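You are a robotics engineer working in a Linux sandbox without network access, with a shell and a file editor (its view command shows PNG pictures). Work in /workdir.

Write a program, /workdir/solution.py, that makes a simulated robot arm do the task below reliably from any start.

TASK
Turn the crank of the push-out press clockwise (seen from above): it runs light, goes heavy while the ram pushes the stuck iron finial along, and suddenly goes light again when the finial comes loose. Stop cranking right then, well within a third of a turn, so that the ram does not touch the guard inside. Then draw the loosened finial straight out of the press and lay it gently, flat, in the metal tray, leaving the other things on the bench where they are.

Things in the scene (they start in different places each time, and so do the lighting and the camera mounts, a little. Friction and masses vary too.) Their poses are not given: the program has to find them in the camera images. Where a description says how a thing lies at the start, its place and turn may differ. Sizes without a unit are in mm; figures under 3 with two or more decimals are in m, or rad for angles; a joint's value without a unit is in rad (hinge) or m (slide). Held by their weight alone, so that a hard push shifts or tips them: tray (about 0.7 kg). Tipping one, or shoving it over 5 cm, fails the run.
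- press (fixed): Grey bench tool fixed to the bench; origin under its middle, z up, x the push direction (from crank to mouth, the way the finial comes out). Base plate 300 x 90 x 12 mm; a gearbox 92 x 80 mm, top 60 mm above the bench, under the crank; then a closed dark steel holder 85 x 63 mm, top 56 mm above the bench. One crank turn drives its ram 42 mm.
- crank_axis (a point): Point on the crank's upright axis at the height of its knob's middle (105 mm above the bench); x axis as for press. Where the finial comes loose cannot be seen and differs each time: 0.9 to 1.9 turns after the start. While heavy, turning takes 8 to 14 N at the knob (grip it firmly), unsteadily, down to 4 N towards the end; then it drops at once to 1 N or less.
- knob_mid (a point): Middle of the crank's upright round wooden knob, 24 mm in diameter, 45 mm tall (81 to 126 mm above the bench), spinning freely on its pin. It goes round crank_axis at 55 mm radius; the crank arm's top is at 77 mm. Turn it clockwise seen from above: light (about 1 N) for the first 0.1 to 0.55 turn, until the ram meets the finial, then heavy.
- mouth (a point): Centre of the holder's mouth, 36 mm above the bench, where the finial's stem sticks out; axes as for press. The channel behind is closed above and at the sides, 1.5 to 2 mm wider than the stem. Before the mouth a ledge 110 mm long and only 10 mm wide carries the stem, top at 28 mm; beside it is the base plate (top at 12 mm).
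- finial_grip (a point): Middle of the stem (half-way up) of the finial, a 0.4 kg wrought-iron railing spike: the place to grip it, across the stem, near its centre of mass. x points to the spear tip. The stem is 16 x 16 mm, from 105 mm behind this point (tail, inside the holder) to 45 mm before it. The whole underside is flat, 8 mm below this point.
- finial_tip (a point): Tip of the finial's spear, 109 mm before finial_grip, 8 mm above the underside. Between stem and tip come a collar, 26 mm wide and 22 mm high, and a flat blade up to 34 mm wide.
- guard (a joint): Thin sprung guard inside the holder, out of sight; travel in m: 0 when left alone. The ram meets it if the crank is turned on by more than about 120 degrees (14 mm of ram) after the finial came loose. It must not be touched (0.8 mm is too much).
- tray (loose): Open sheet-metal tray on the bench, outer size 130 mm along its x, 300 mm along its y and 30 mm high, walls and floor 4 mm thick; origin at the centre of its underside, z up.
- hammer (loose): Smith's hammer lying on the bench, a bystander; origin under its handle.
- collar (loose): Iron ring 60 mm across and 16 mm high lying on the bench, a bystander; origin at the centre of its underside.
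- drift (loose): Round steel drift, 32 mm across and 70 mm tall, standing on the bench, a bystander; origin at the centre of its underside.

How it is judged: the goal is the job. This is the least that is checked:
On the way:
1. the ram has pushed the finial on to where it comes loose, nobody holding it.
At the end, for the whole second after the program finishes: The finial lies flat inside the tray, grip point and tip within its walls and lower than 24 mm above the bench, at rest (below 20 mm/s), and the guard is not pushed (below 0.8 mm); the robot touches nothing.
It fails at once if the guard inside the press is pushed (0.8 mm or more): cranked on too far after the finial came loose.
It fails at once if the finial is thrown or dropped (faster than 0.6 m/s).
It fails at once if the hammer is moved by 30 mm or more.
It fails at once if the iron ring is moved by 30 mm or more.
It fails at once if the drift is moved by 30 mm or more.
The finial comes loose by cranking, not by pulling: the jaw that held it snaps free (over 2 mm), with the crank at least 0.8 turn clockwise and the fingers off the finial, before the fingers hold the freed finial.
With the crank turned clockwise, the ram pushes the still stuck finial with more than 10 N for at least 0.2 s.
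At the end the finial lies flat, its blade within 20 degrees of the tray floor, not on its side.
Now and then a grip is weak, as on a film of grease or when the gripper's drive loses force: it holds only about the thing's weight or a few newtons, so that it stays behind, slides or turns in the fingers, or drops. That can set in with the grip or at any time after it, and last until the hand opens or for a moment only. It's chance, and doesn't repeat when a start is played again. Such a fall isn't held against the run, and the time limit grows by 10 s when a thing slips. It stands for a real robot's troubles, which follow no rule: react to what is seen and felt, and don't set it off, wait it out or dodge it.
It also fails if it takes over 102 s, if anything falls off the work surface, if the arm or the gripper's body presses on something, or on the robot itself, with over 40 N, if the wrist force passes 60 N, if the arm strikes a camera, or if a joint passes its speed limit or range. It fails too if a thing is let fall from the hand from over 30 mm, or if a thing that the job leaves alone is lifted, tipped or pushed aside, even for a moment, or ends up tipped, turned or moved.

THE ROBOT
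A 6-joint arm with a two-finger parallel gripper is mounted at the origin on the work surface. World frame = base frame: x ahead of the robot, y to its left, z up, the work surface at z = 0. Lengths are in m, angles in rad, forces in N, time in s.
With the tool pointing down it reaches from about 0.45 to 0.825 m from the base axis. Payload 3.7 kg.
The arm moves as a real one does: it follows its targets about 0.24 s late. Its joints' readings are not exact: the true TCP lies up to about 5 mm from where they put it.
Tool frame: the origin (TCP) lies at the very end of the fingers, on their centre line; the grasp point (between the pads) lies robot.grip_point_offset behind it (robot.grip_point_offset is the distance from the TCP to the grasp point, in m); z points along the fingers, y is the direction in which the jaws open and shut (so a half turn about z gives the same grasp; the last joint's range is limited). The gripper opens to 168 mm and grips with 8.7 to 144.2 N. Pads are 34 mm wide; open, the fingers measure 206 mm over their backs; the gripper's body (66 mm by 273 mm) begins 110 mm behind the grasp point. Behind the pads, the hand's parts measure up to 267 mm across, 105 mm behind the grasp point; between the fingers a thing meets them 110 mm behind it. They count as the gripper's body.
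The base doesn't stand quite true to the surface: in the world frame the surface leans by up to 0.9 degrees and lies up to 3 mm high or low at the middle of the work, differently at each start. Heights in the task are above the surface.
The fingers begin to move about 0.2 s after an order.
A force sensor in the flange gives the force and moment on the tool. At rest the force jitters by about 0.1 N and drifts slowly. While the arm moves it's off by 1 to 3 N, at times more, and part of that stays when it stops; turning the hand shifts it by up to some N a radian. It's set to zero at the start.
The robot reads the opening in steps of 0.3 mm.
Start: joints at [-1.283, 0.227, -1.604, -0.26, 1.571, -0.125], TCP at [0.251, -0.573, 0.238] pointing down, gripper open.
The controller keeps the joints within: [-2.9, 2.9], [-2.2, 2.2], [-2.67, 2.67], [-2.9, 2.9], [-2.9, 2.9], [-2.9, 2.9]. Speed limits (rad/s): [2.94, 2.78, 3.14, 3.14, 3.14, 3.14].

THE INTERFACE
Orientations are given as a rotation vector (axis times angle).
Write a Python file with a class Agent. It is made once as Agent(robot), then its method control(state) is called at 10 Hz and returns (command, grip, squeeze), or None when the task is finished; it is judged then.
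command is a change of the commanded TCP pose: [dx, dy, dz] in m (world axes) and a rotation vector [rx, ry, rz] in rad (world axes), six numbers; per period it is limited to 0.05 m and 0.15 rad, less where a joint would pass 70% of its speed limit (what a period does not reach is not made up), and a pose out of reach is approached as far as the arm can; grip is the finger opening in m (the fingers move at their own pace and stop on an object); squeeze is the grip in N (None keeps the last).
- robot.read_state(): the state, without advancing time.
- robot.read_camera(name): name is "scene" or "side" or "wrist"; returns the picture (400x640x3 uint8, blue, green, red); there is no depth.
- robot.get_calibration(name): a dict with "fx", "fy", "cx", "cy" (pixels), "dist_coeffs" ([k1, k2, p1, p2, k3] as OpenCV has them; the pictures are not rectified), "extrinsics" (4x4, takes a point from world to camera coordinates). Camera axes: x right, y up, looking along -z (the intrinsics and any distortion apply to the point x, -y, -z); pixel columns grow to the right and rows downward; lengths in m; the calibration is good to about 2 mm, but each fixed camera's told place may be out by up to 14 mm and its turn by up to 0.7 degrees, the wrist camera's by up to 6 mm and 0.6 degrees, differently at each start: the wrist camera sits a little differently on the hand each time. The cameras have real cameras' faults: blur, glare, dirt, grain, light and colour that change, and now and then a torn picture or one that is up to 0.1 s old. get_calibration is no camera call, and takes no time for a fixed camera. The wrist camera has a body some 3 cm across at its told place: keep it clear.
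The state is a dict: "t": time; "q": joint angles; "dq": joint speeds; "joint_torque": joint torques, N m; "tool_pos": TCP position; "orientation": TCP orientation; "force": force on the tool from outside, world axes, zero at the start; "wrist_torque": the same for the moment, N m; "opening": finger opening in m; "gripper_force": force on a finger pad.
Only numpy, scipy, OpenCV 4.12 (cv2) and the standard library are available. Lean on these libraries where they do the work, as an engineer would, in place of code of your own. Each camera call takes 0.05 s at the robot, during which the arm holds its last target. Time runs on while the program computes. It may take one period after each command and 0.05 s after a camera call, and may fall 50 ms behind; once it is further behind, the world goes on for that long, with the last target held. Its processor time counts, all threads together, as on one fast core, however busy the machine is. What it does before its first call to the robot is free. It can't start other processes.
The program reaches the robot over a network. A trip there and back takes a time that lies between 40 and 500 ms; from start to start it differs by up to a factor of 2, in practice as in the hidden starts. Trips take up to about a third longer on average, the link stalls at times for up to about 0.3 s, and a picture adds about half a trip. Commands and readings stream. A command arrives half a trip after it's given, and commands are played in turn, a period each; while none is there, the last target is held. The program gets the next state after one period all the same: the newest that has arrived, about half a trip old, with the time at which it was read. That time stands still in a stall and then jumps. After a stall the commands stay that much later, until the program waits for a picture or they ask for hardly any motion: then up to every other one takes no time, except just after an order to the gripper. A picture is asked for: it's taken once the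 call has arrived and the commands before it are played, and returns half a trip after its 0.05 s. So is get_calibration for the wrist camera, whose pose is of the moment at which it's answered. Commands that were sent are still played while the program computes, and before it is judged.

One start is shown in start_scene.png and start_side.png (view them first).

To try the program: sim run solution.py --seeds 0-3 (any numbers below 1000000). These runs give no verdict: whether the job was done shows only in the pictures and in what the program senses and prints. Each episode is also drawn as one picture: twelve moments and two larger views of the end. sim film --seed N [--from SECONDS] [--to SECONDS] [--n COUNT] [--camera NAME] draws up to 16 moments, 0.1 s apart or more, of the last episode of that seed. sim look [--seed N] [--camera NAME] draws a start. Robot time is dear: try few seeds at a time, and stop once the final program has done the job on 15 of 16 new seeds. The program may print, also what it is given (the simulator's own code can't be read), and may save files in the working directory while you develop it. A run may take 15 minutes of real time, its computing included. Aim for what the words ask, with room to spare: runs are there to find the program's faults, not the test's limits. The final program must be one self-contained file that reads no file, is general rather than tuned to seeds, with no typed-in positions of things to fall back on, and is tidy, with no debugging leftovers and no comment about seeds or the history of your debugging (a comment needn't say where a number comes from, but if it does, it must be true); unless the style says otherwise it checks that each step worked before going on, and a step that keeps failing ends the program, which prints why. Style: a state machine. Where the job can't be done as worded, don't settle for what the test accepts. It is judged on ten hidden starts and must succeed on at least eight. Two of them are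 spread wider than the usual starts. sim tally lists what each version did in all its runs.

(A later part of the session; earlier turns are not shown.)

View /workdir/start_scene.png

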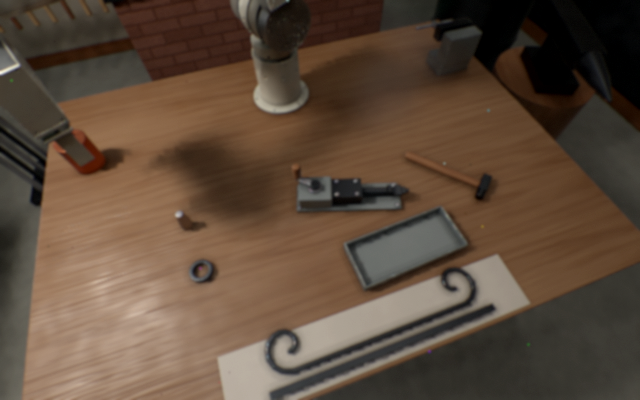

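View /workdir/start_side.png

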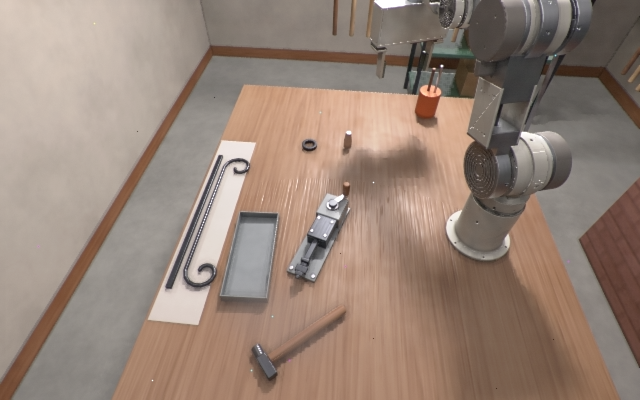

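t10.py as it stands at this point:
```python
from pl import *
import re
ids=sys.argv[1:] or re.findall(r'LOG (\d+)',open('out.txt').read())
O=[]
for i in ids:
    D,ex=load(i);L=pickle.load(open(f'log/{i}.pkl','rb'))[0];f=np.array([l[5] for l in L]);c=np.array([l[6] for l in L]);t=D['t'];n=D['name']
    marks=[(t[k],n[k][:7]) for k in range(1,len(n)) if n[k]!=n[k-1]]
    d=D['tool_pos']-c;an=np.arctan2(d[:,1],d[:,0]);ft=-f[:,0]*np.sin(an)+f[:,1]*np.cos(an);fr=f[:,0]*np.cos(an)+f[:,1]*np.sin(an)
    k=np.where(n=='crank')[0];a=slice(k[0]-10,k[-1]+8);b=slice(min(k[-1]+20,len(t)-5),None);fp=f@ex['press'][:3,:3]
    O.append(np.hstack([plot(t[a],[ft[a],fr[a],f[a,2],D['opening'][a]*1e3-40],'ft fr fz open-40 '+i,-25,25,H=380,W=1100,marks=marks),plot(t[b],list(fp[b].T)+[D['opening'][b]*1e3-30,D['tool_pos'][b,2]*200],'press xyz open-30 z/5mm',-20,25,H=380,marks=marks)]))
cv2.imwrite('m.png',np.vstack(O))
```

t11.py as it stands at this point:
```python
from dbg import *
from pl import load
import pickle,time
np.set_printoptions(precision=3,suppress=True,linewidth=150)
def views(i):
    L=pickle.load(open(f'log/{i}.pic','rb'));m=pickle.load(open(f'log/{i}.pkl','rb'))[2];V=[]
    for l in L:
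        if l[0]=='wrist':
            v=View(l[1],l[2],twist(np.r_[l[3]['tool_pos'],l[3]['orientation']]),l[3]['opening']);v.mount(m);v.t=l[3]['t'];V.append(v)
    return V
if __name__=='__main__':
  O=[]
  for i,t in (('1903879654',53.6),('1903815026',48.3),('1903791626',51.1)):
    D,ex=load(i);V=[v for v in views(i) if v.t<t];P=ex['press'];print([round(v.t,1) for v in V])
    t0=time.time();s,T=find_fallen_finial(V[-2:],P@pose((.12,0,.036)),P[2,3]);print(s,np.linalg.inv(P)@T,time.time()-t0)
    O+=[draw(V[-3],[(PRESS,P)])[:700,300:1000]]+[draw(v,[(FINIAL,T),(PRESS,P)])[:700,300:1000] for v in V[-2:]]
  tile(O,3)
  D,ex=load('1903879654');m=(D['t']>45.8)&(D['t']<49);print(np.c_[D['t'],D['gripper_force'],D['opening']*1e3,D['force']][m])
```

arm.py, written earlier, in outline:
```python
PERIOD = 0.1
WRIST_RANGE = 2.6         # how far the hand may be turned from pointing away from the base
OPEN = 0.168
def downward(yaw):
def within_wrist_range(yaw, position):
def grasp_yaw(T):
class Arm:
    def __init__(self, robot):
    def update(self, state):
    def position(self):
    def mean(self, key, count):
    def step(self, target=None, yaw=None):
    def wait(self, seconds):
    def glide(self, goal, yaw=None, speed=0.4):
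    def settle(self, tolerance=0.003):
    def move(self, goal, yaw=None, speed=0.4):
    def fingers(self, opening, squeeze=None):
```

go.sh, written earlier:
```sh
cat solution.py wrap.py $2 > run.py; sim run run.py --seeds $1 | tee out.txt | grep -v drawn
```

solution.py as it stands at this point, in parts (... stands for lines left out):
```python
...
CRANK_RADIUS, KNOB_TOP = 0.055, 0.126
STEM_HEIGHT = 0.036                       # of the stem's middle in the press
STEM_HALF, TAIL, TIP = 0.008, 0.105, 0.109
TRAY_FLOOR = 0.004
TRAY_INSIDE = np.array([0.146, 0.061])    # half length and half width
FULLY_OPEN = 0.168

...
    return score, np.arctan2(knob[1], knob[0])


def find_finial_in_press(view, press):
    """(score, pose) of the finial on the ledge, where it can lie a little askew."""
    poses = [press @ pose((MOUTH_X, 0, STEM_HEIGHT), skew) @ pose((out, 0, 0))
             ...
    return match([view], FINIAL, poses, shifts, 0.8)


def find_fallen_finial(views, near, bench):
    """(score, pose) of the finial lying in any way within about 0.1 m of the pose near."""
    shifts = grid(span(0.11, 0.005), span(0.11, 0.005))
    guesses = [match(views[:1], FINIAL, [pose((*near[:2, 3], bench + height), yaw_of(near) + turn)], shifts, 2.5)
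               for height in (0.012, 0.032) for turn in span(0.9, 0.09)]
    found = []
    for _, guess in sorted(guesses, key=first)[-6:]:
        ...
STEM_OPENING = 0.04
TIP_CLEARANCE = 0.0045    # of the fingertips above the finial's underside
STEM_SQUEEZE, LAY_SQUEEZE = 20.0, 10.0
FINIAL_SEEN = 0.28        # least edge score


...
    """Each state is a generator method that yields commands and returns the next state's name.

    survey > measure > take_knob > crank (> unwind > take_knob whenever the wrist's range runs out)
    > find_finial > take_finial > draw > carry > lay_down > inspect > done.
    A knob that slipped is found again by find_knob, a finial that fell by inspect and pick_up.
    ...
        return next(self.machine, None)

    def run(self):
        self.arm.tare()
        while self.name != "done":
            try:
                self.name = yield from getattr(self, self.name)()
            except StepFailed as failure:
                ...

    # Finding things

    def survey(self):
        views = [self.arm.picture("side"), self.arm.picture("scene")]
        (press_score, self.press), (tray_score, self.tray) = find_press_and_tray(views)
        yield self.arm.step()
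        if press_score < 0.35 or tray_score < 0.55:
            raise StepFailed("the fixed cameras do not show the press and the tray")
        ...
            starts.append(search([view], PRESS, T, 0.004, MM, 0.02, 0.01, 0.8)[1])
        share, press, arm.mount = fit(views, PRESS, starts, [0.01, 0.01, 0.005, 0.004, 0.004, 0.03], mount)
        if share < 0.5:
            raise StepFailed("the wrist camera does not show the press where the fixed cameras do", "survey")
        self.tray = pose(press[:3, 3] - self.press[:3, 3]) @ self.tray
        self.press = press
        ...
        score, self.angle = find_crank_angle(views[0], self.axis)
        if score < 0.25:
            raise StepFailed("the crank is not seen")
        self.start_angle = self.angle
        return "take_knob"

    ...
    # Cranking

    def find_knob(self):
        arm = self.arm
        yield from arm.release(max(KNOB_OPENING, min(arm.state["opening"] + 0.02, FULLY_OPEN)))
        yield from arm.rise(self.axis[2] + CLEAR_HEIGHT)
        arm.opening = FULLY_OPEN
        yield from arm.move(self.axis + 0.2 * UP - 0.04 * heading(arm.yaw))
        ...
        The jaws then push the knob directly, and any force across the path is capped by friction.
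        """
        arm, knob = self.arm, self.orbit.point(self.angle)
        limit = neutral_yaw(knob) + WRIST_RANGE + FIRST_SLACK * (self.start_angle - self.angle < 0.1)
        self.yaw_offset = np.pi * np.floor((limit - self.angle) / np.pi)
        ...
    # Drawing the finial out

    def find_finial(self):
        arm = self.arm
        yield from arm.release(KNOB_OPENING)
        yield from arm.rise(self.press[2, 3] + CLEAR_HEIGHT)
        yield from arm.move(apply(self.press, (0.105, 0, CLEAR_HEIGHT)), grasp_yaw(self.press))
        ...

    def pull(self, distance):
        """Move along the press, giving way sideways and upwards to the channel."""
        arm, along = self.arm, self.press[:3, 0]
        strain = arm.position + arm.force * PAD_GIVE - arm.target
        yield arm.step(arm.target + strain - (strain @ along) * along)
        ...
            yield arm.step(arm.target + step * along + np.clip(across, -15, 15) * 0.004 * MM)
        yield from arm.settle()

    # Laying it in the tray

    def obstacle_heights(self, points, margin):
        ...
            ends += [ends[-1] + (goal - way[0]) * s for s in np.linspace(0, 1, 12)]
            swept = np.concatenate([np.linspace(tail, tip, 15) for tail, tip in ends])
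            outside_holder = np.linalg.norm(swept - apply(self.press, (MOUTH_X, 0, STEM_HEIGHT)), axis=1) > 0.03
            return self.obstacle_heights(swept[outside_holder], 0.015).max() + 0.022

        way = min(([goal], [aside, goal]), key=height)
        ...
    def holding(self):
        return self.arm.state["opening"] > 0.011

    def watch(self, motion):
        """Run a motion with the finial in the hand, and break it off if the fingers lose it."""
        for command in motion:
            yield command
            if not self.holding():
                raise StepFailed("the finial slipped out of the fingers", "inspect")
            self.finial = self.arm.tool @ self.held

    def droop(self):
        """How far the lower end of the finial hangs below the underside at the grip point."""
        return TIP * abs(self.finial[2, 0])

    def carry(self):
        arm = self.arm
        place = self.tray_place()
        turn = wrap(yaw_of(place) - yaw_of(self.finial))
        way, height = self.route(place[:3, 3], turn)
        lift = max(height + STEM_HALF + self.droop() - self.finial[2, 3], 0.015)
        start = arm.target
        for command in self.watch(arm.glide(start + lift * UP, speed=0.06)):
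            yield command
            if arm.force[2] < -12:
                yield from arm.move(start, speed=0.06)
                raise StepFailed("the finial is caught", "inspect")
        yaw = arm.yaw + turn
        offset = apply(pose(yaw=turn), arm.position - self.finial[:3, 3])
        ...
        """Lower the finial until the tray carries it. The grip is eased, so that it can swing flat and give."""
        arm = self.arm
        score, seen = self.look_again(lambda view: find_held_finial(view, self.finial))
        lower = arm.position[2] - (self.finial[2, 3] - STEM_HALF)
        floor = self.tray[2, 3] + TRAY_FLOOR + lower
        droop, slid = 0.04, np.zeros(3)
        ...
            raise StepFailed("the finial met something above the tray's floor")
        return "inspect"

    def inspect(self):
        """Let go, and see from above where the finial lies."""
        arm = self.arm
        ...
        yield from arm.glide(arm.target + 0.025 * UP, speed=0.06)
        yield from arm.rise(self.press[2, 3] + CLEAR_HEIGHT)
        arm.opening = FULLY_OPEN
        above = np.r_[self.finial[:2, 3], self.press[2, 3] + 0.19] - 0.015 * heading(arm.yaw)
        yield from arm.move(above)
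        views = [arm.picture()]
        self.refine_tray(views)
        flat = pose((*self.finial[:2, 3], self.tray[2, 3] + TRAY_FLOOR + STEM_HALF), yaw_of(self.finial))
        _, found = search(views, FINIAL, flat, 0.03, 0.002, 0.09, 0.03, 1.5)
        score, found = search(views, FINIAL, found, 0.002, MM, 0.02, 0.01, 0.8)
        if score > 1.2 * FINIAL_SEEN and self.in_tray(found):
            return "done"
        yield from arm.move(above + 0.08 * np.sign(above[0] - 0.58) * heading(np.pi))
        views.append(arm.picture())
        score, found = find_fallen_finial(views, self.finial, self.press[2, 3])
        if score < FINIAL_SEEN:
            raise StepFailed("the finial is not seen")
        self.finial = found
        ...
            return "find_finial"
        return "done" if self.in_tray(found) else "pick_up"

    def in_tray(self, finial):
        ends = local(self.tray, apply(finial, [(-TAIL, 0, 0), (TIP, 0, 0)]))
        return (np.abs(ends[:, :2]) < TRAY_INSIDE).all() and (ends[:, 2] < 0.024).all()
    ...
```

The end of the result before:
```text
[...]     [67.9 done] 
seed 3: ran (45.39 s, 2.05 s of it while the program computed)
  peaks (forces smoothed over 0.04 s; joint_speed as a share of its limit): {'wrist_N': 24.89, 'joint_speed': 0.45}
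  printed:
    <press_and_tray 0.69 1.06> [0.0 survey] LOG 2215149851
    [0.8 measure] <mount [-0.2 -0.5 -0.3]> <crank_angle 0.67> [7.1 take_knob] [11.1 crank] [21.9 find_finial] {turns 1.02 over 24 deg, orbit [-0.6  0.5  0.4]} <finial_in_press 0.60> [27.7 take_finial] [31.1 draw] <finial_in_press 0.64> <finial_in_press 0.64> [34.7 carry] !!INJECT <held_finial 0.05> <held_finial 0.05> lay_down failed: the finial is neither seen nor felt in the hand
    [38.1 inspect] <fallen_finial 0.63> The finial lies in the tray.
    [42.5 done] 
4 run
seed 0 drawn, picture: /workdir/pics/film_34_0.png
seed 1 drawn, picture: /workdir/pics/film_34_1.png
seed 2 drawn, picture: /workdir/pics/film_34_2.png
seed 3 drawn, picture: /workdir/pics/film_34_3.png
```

```bash
cd /workdir; python3 t10.py; cp m.png m1.png; cat > t14.py <<'E'
from t11 import *
import re,sys
ids=sys.argv[1:] or re.findall(r'LOG (\d+)',open('out.txt').read())
O=[]
for i in ids:
    D,ex=load(i);P=ex['press'];V=views(i);n=D['name']
    for k in range(1,len(n)):
        if n[k-1]=='inspect' and n[k] in('pick_up','done','find_finial'):
            W=[v for v in V if v.t<=D['t'][k]+.6][-2:]
            if W[0].opening<.1: continue
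            s,T=find_fallen_finial(W,pose(W[0].tool[:3,3]+.015*W[0].tool[:3,0],yaw_of(W[0].tool)),P[2,3]);print(i,s,local(P,T[:3,3]),T[2,:3])
            O+=[draw(v,[(FINIAL,T)])[:660,300:1000] for v in W]
tile(O,2 if len(O)<5 else 3)
E
python3 t14.py
```

View /workdir/m.png

View /workdir/m1.png

```text
2215071851 0.5390583204750607 [0.148 0.    0.04 ] [-0.303  0.071  0.95 ]
2215081875 0.6706865715247712 [ 0.063 -0.076  0.007] [-0.019 -0.069  0.997]
2215149851 0.6297931338867653 [ 0.175 -0.094  0.018] [0.002 0.034 0.999]
```

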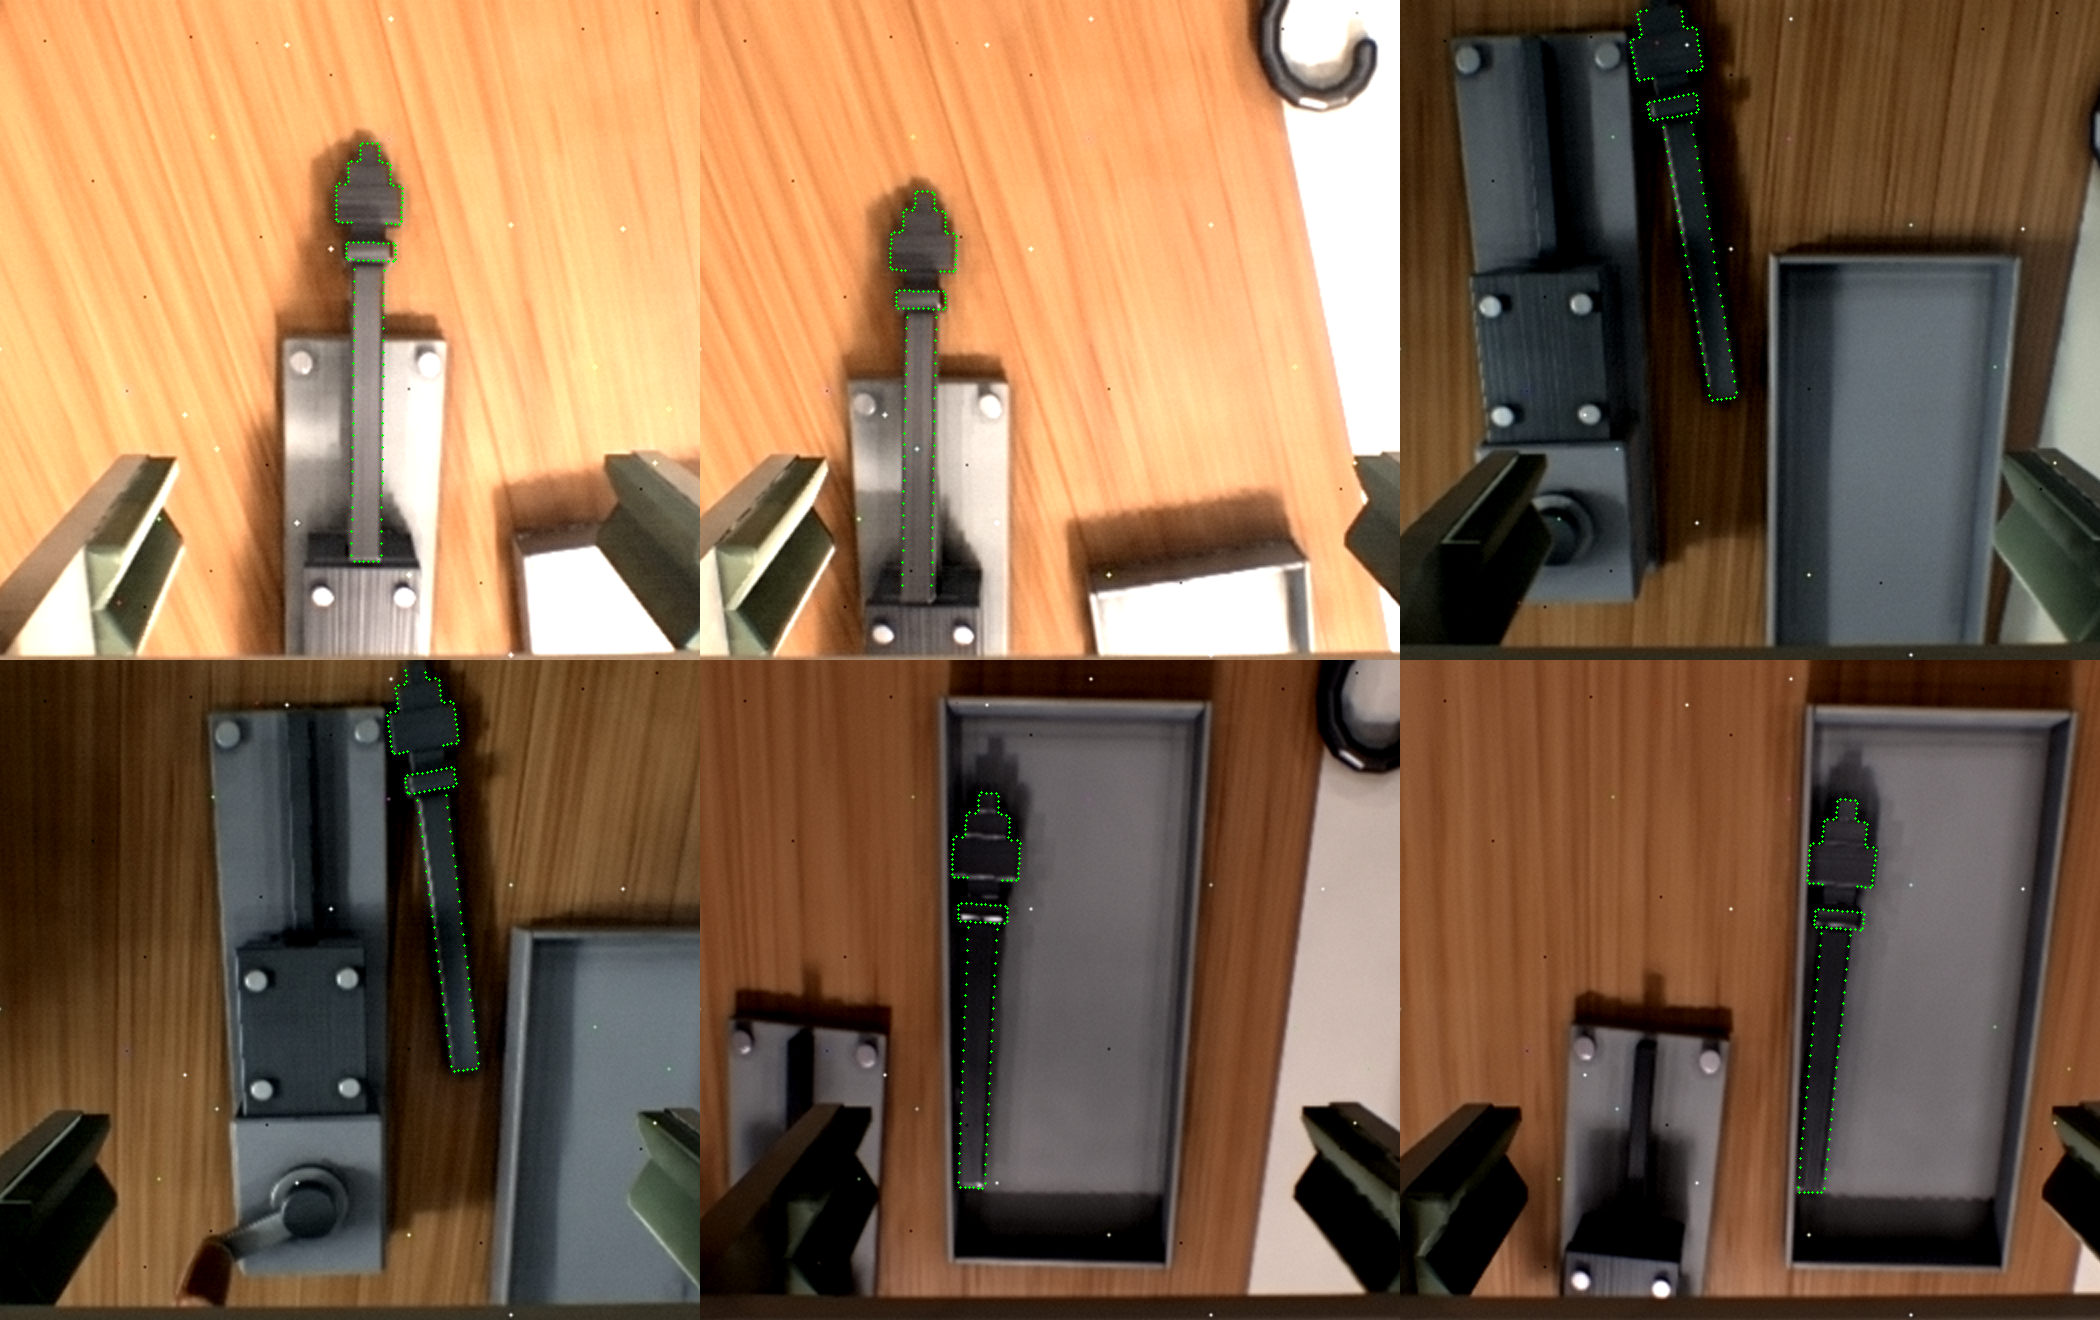

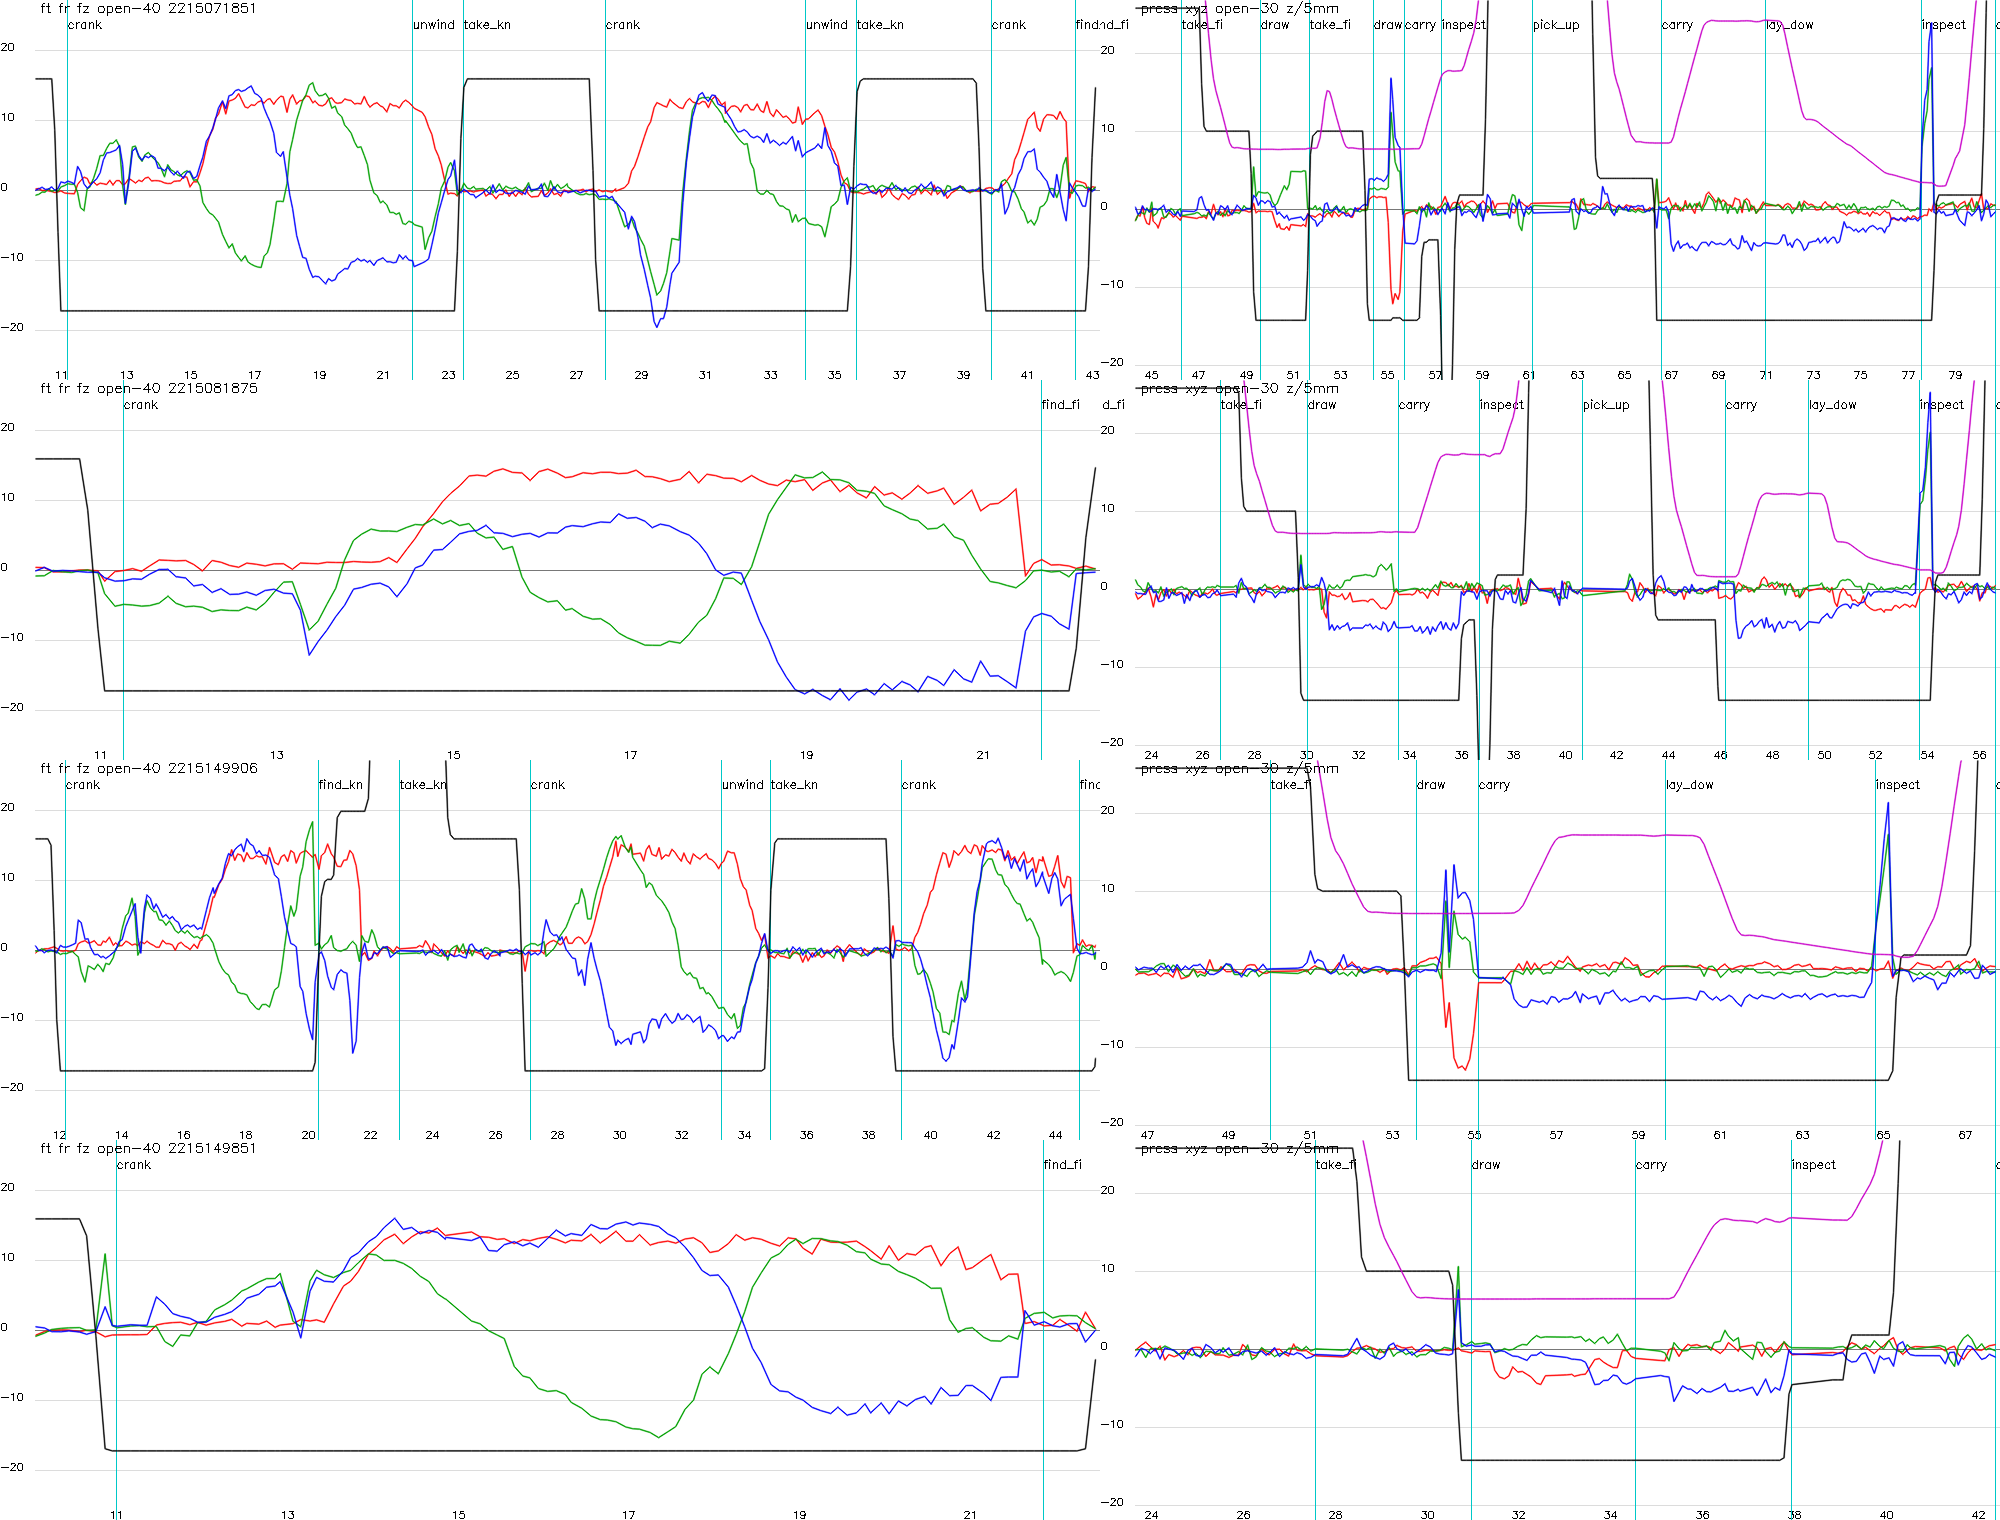

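```bash
cd /workdir; python3 - <<'E'
exec(open('ed.py').read())
between("        arm, along = self.arm, self.press[:3, 0]","    # Laying it",'''        arm, along = self.arm, self.press[:3, 0]
        strain = arm.position + arm.force * PAD_GIVE - arm.target
        yield arm.step(arm.target + (strain - (strain @ along) * along) * (1, 1, 0) + lift * UP)
        step = 0.0
        while distance > 0:
            drag = -arm.force @ along
            across = arm.force + drag * along
            if drag > min(12 + np.linalg.norm(across), 25):
                yield from arm.release(STEM_OPENING)
                raise StepFailed("the finial is still stuck", "find_knob")
            step = min(step + 0.4 * MM, 3 * MM, distance)
            distance -= step
            yield arm.step(arm.target + step * along + np.clip(across + WEIGHT / 2 * UP, -15, 15) * 0.004 * MM)
        yield from arm.settle()

''')
rep("""(strain - (strain @ along) * along) * (1, 1, 0) + lift * UP)""","""(strain @ sideways) * sideways)""")
rep("arm, along = self.arm, self.press[:3, 0]","arm, along, sideways = self.arm, self.press[:3, 0], self.press[:3, 1]")
rep("""        arm = self.arm
        for tail_goal""","""        arm = self.arm
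        yield arm.step(arm.target + 0.7 * MM * UP)      # takes the weight off the ledge
        for tail_goal""")
rep("TRAY_FLOOR = 0.004\n","WEIGHT = 4.0                              # of the finial\nTRAY_FLOOR = 0.004\n")
between("        yield from arm.release(max(KNOB_OPENING, min(","        yield from arm.rise(self.axis","""        if arm.target[2] > self.axis[2] + KNOB_GRIP_HEIGHT - 0.01:
            yield from arm.release(FULLY_OPEN)      # leaves room for the crank to spring back
""")
between("    def watch(self","    def droop",'''    def watch(self, motion):
        """Run a motion with the finial in the hand, and break it off if the fingers lose it."""
        for command in motion:
            yield command
            self.finial = self.arm.tool @ self.held
            if self.arm.force[2] < -0.6 * WEIGHT:
                self.last_felt = self.finial
            if not self.holding():
                raise self.lost("the finial slipped out of the fingers")

    def lost(self, why):
        self.finial = self.last_felt
        return StepFailed(why, "inspect")

''')
rep("""        place = self.tray_place()
""","""        self.last_felt = self.finial
        place = self.tray_place()
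""")
rep('''raise StepFailed("the finial is caught", "inspect")''','''raise self.lost("the finial is caught")''')
rep("arm.force[2] < -12:","arm.force[2] < -3 * WEIGHT:")
rep("return self.obstacle_heights(swept[outside_holder], 0.015).max() + 0.022","return max(self.obstacle_heights(swept[outside_holder], 0.015).max() + 0.022, self.press[2, 3] + 0.06)")
between("        lower = arm.position[2] - (self.finial","    def inspect",'''        floor = arm.position[2] - (self.finial[2, 3] - STEM_HALF) + self.tray[2, 3] + TRAY_FLOOR
        droop = 0.04
        if score >= FINIAL_SEEN:
            droop = TIP * abs(seen[2, 0])
            slid = (seen[:3, 3] - self.finial[:3, 3]) * (1, 1, 0)
            if np.linalg.norm(slid) > 0.006:
                yield from self.watch(arm.glide(arm.target - slid, speed=0.1))
        elif arm.force[2] > -0.4 * WEIGHT:
            raise self.lost("the finial is neither seen nor felt in the hand")
        near = floor + 0.0065
        yield from self.watch(arm.glide(np.r_[arm.target[:2], min(near + droop, arm.target[2])], speed=0.08))
        arm.squeeze = LAY_SQUEEZE
        yield from self.watch(arm.settle())
        while arm.target[2] > floor - 0.007 and arm.force[2] < (3.0 if arm.position[2] > near else 0.5):
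            yield arm.step(arm.target - np.clip(arm.target[2] - near, 0.25 * MM, 1.2 * MM) * UP)
        if arm.position[2] > floor + 0.015 and self.holding():
            arm.squeeze = STEM_SQUEEZE
            yield from arm.move(arm.target + 0.03 * UP, speed=0.06)
            self.finial = arm.tool @ self.held
            raise StepFailed("the finial met something above the tray's floor")
        return "inspect"

''')
rep("""        above = np.r_[self.finial[:2, 3], self.press[2, 3] + 0.19] - 0.015 * heading(arm.yaw)
""","""        wider = self.failures["inspect"]
        above = np.r_[self.finial[:2, 3], self.press[2, 3] + 0.2 + 0.05 * wider] + 0.02 * (wider - 0.5) * heading(arm.yaw)
""")
rep("""find_fallen_finial(views, self.finial, self.press[2, 3])
        if score < FINIAL_SEEN:""","""find_fallen_finial(views, self.finial, self.press[2, 3], 0.11 + 0.04 * wider, 0.9 + 0.45 * wider)
        if score < FINIAL_FOUND:""")
rep("score > 1.2 * FINIAL_SEEN and","score > FINIAL_FOUND and")
rep("FINIAL_SEEN = 0.28        # least edge score","FINIAL_SEEN, FINIAL_FOUND = 0.28, 0.35        # least edge score where it is expected, and elsewhere")
rep('''def find_fallen_finial(views, near, bench):
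    """(score, pose) of the finial lying in any way within about 0.1 m of the pose near."""
    shifts = grid(span(0.11, 0.005), span(0.11, 0.005))''','''def find_fallen_finial(views, near, bench, reach, swing):
    """(score, pose) of the finial lying, flat or tilted, within this reach and swing of the pose near."""
    shifts = grid(span(reach, 0.005), span(reach, 0.005))''')
rep("for turn in span(0.9, 0.09)]","for turn in span(swing, 0.09)]")
rep("above + 0.08 * np.sign(above[0] - 0.58) * heading(np.pi))","above + 0.08 * self.sidestep(above))")
rep("""    def in_tray(self""",'''    def sidestep(self, position):
        """Direction across the hand, towards the middle of the arm's reach, for a second view."""
        across = heading(self.arm.yaw + np.pi / 2)
        return min((across, -across), key=lambda d: abs(np.linalg.norm((position + 0.08 * d)[:2]) - 0.62))

    def in_tray(self''')
rep("""    def survey(self):
""","""    def survey(self):
        if self.failures:
            yield from self.arm.move(*self.home)
""")
rep("""        self.arm.tare()
        while""","""        self.arm.tare()
        self.home = self.arm.target, self.arm.yaw
        while""")
rep("""            raise StepFailed("the wrist camera does not show the press where the fixed cameras do", "survey")""","""            raise StepFailed("the wrist camera does not show the press", "survey" if self.failures["measure"] else None)""")
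save()
E
cat > t15.py <<'E'
from t11 import *
import re,sys,solution as S
of=S.fit
def f(*a,**k):
    r=of(*a,**k);print('%.2f'%r[0],end=' ');return r
S.fit=f
for i in sys.argv[1:] or re.findall(r'LOG (\d+)',open('out.txt').read()):
    D,ex=load(i);V=views(i);print(i,'fingers',end=' ');m=find_mount(V[:2]);P=ex['press']
    for v in V[:2]:v.mount(m)
    print('press',end=' ');_,P,m=f(V[:2],PRESS,[search([v],PRESS,P,.008,.001,.02,.01,.8)[1] for v in V[:2]],[0.01, 0.01, 0.005, 0.004, 0.004, 0.03],m)
    print('tray %.2f'%search(V[:2],TRAY,ex['tray'],.016,.002,.06,.015,1.)[0],end=' ')
    v=V[-1];v.mount(m);_,T=search([v],FINIAL,pose((*ex['finial'][:2,3],ex['tray'][2,3]+.012),yaw_of(ex['finial'])),.03,.002,.09,.03,1.5);s,T=search([v],FINIAL,T,.002,.001,.02,.01,.8)
    print('final %.2f'%s,local(ex['tray'],T[:3,3])*1e3,'press',P[:2,3],'%.2f'%yaw_of(P),'start %.2f'%ex['start_angle'],'floor %.1f'%((D['tool_pos'][np.where(D['name']=='inspect')[0][-1]-40:,2].min()-.0085-ex['tray'][2,3])*1e3))
E
sh go.sh 100-107 | grep -v printed; python3 t15.py
```

```text
seed 100: ran (54.68 s, 0.86 s of it while the program computed)
  peaks (forces smoothed over 0.04 s; joint_speed as a share of its limit): {'wrist_N': 31.72, 'joint_speed': 0.48}
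    <press_and_tray 0.70 0.84> [0.0 survey] LOG 2354062947
    [0.8 measure] <mount [-4.3 -1.1  2.1]> <crank_angle 0.70> [6.9 take_knob] [10.8 crank] [21.7 unwind] [23.0 take_knob] [27.1 crank] [29.1 find_finial] {turns 1.11 over 28 deg, orbit [1.6 0.1 2. ]} <finial_in_press 0.52> [32.8 take_finial] [36.3 draw] <finial_in_press 0.58> <finial_in_press 0.58> [39.9 carry] <held_finial 0.71> [43.5 lay_down] [50.0 inspect] The finial lies in the tray.
    [52.9 done] 
seed 101: ran (53.42 s, 0.85 s of it while the program computed)
  peaks (forces smoothed over 0.04 s; joint_speed as a share of its limit): {'wrist_N': 31.89, 'joint_speed': 0.43}
    <press_and_tray 0.65 1.01> [0.0 survey] LOG 2354062896
    [0.9 measure] <mount [-2.9  0.2 -0.1]> <crank_angle 0.63> [7.5 take_knob] [11.7 crank] [22.2 unwind] [23.5 take_knob] [27.8 crank] [29.6 find_finial] {turns 1.06 over 31 deg, orbit [-1.5  1.3 -1.5]} <finial_in_press 0.57> [33.7 take_finial] [37.1 draw] <finial_in_press 0.65> <finial_in_press 0.67> [40.7 carry] <held_finial 0.76> [43.9 lay_down] [48.7 inspect] The finial lies in the tray.
    [51.6 done] 
seed 102: ran (54.97 s, 0.83 s of it while the program computed)
  peaks (forces smoothed over 0.04 s; joint_speed as a share of its limit): {'wrist_N': 29.5, 'joint_speed': 0.51}
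    <press_and_tray 0.61 0.88> [0.0 survey] LOG 2354137879
    [0.8 measure] <mount [ 2.  -1.   7.5]> <crank_angle 0.61> [7.2 take_knob] [11.6 crank] [21.7 unwind] [23.1 take_knob] [27.3 crank] [29.6 find_finial] {turns 1.07 over 29 deg, orbit [ 0.3 -0.2 -0. ]} <finial_in_press 0.57> [33.4 take_finial] [36.8 draw] <finial_in_press 0.49> <finial_in_press 0.52> [40.3 carry] <held_finial 0.67> [44.0 lay_down] [50.2 inspect] The finial lies in the tray.
    [53.1 done] 
seed 103: ran (55.78 s, 0.88 s of it while the program computed)
  peaks (forces smoothed over 0.04 s; joint_speed as a share of its limit): {'wrist_N': 34.0, 'joint_speed': 0.43}
    <press_and_tray 0.62 1.08> [0.0 survey] LOG 2354215003
    [0.8 measure] <mount [-3.   2.   1.9]> <crank_angle 0.66> [7.1 take_knob] [11.1 crank] [22.5 unwind] [23.8 take_knob] [27.9 crank] [31.0 find_finial] {turns 1.27 over 28 deg, orbit [0.3 0.5 0.2]} <finial_in_press 0.54> [35.3 take_finial] [38.8 draw] <finial_in_press 0.62> <finial_in_press 0.59> [41.8 carry] <held_finial 0.71> [45.4 lay_down] [50.9 inspect] The finial lies in the tray.
    [54.0 done] 
seed 104: ran (64.56 s, 0.85 s of it while the program computed)
  peaks (forces smoothed over 0.04 s; joint_speed as a share of its limit): {'wrist_N': 30.63, 'joint_speed': 0.52}
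    <press_and_tray 0.60 0.89> [0.0 survey] LOG 2396228821
    [0.9 measure] <mount [-3.1 -1.8  0.7]> <crank_angle 0.69> [7.3 take_knob] [11.6 crank] [22.3 unwind] [23.8 take_knob] [27.9 crank] [33.9 unwind] [35.2 take_knob] [39.4 crank] [41.2 find_finial] {turns 1.56 over 29 deg, orbit [ 0.8 -0.4  0.5]} <finial_in_press 0.66> [44.7 take_finial] [48.1 draw] <finial_in_press 0.55> [49.7 carry] <held_finial 0.63> [53.0 lay_down] {contact 14.1 slope 1.2} [59.8 inspect] The finial lies in the tray.
    [62.7 done] 
seed 105: ran (53.67 s, 0.93 s of it while the program computed)
  peaks (forces smoothed over 0.04 s; joint_speed as a share of its limit): {'wrist_N': 22.01, 'joint_speed': 0.46}
    <press_and_tray 0.64 1.00> [0.0 survey] LOG 2396987593
    [0.8 measure] <mount [1.2 4.8 1.3]> <crank_angle 0.66> [7.5 take_knob] [11.7 crank] [22.6 unwind] [24.0 take_knob] [28.2 crank] [30.6 find_finial] {turns 1.17 over 28 deg, orbit [ 0.7 -0.7 -0.4]} <finial_in_press 0.63> [34.5 take_finial] [37.9 draw] <finial_in_press 0.71> <finial_in_press 0.68> [41.5 carry] <held_finial 0.70> [45.1 lay_down] [49.0 inspect] The finial lies in the tray.
    [51.9 done] 
seed 106: ran (61.66 s, 0.89 s of it while the program computed)
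  peaks (forces smoothed over 0.04 s; joint_speed as a share of its limit): {'wrist_N': 23.8, 'joint_speed': 0.43}
    <press_and_tray 0.78 1.05> [0.0 survey] LOG 2396944152
    [0.8 measure] <mount [ 0.2 -0.2  0.3]> <crank_angle 0.59> [7.2 take_knob] [11.3 crank] [18.3 unwind] [19.9 take_knob] [24.2 crank] [29.6 find_finial] {turns 1.06 over 27 deg, orbit [-0.5 -0.2 -0.5]} <finial_in_press 0.62> [34.9 take_finial] [38.3 draw] <finial_in_press 0.53> draw failed: the finial slid in the fingers
    [41.0 take_finial] [43.9 draw] <finial_in_press 0.57> <finial_in_press 0.53> [47.7 carry] <held_finial 0.76> [51.6 lay_down] [56.8 inspect] The finial lies in the tray.
    [59.8 done] 
seed 107: ran (69.25 s, 0.82 s of it while the program computed)
  peaks (forces smoothed over 0.04 s; joint_speed as a share of its limit): {'wrist_N': 29.83, 'joint_speed': 0.43}
    <press_and_tray 0.75 1.08> [0.0 survey] LOG 2398396993
    [0.9 measure] <mount [0.1 0.5 4.8]> <crank_angle 0.65> [7.1 take_knob] [11.2 crank] [18.7 unwind] [20.5 take_knob] [24.9 crank] [31.4 unwind] [33.2 take_knob] [37.7 crank] [43.7 find_finial] {turns 1.67 over 19 deg, orbit [-0.5  0.7  0.1]} <finial_in_press 0.63> [49.3 take_finial] [53.0 draw] <finial_in_press 0.62> [54.4 carry] <held_finial 0.75> [58.7 lay_down] [64.5 inspect] The finial lies in the tray.
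    [67.4 done] 
8 run
2354062947 fingers 0.93 0.92 press 0.80 tray 0.80 final 0.50 [-3.279  1.568 12.   ] press [ 0.478 -0.129] 1.26 start -2.86 floor -2.1
2354062896 fingers 0.93 0.95 press 0.79 tray 0.76 final 0.54 [-1.426  1.346 12.   ] press [ 0.528 -0.114] 1.51 start -3.01 floor 0.4
2354137879 fingers 0.86 0.95 press 0.78 tray 0.72 final 0.46 [ 5.674 -1.529 12.   ] press [ 0.484 -0.043] 1.38 start 3.14 floor -1.6
2354215003 fingers 0.86 0.96 press 0.79 tray 0.40 final 0.56 [-2.729 -2.003 12.   ] press [ 0.439 -0.11 ] 1.63 start -2.51 floor 0.1
2396228821 fingers 0.86 0.96 press 0.80 tray 0.66 final 0.52 [-0.233  2.502 12.   ] press [ 0.492 -0.007] 1.30 start -2.74 floor -1.7
2396987593 fingers 0.91 0.92 press 0.81 tray 0.77 final 0.53 [-2.269  1.347 12.   ] press [0.5  0.03] 1.48 start -2.49 floor 2.6
2396944152 fingers 0.92 0.98 press 0.82 tray 0.74 final 0.57 [-3.448 -1.838 12.   ] press [ 0.426 -0.117] 1.45 start -2.16 floor 1.0
2398396993 fingers 0.91 0.93 press 0.76 tray 0.83 final 0.57 [-0.155 -1.499 12.   ] press [ 0.518 -0.14 ] 1.58 start -1.80 floor -0.5
```

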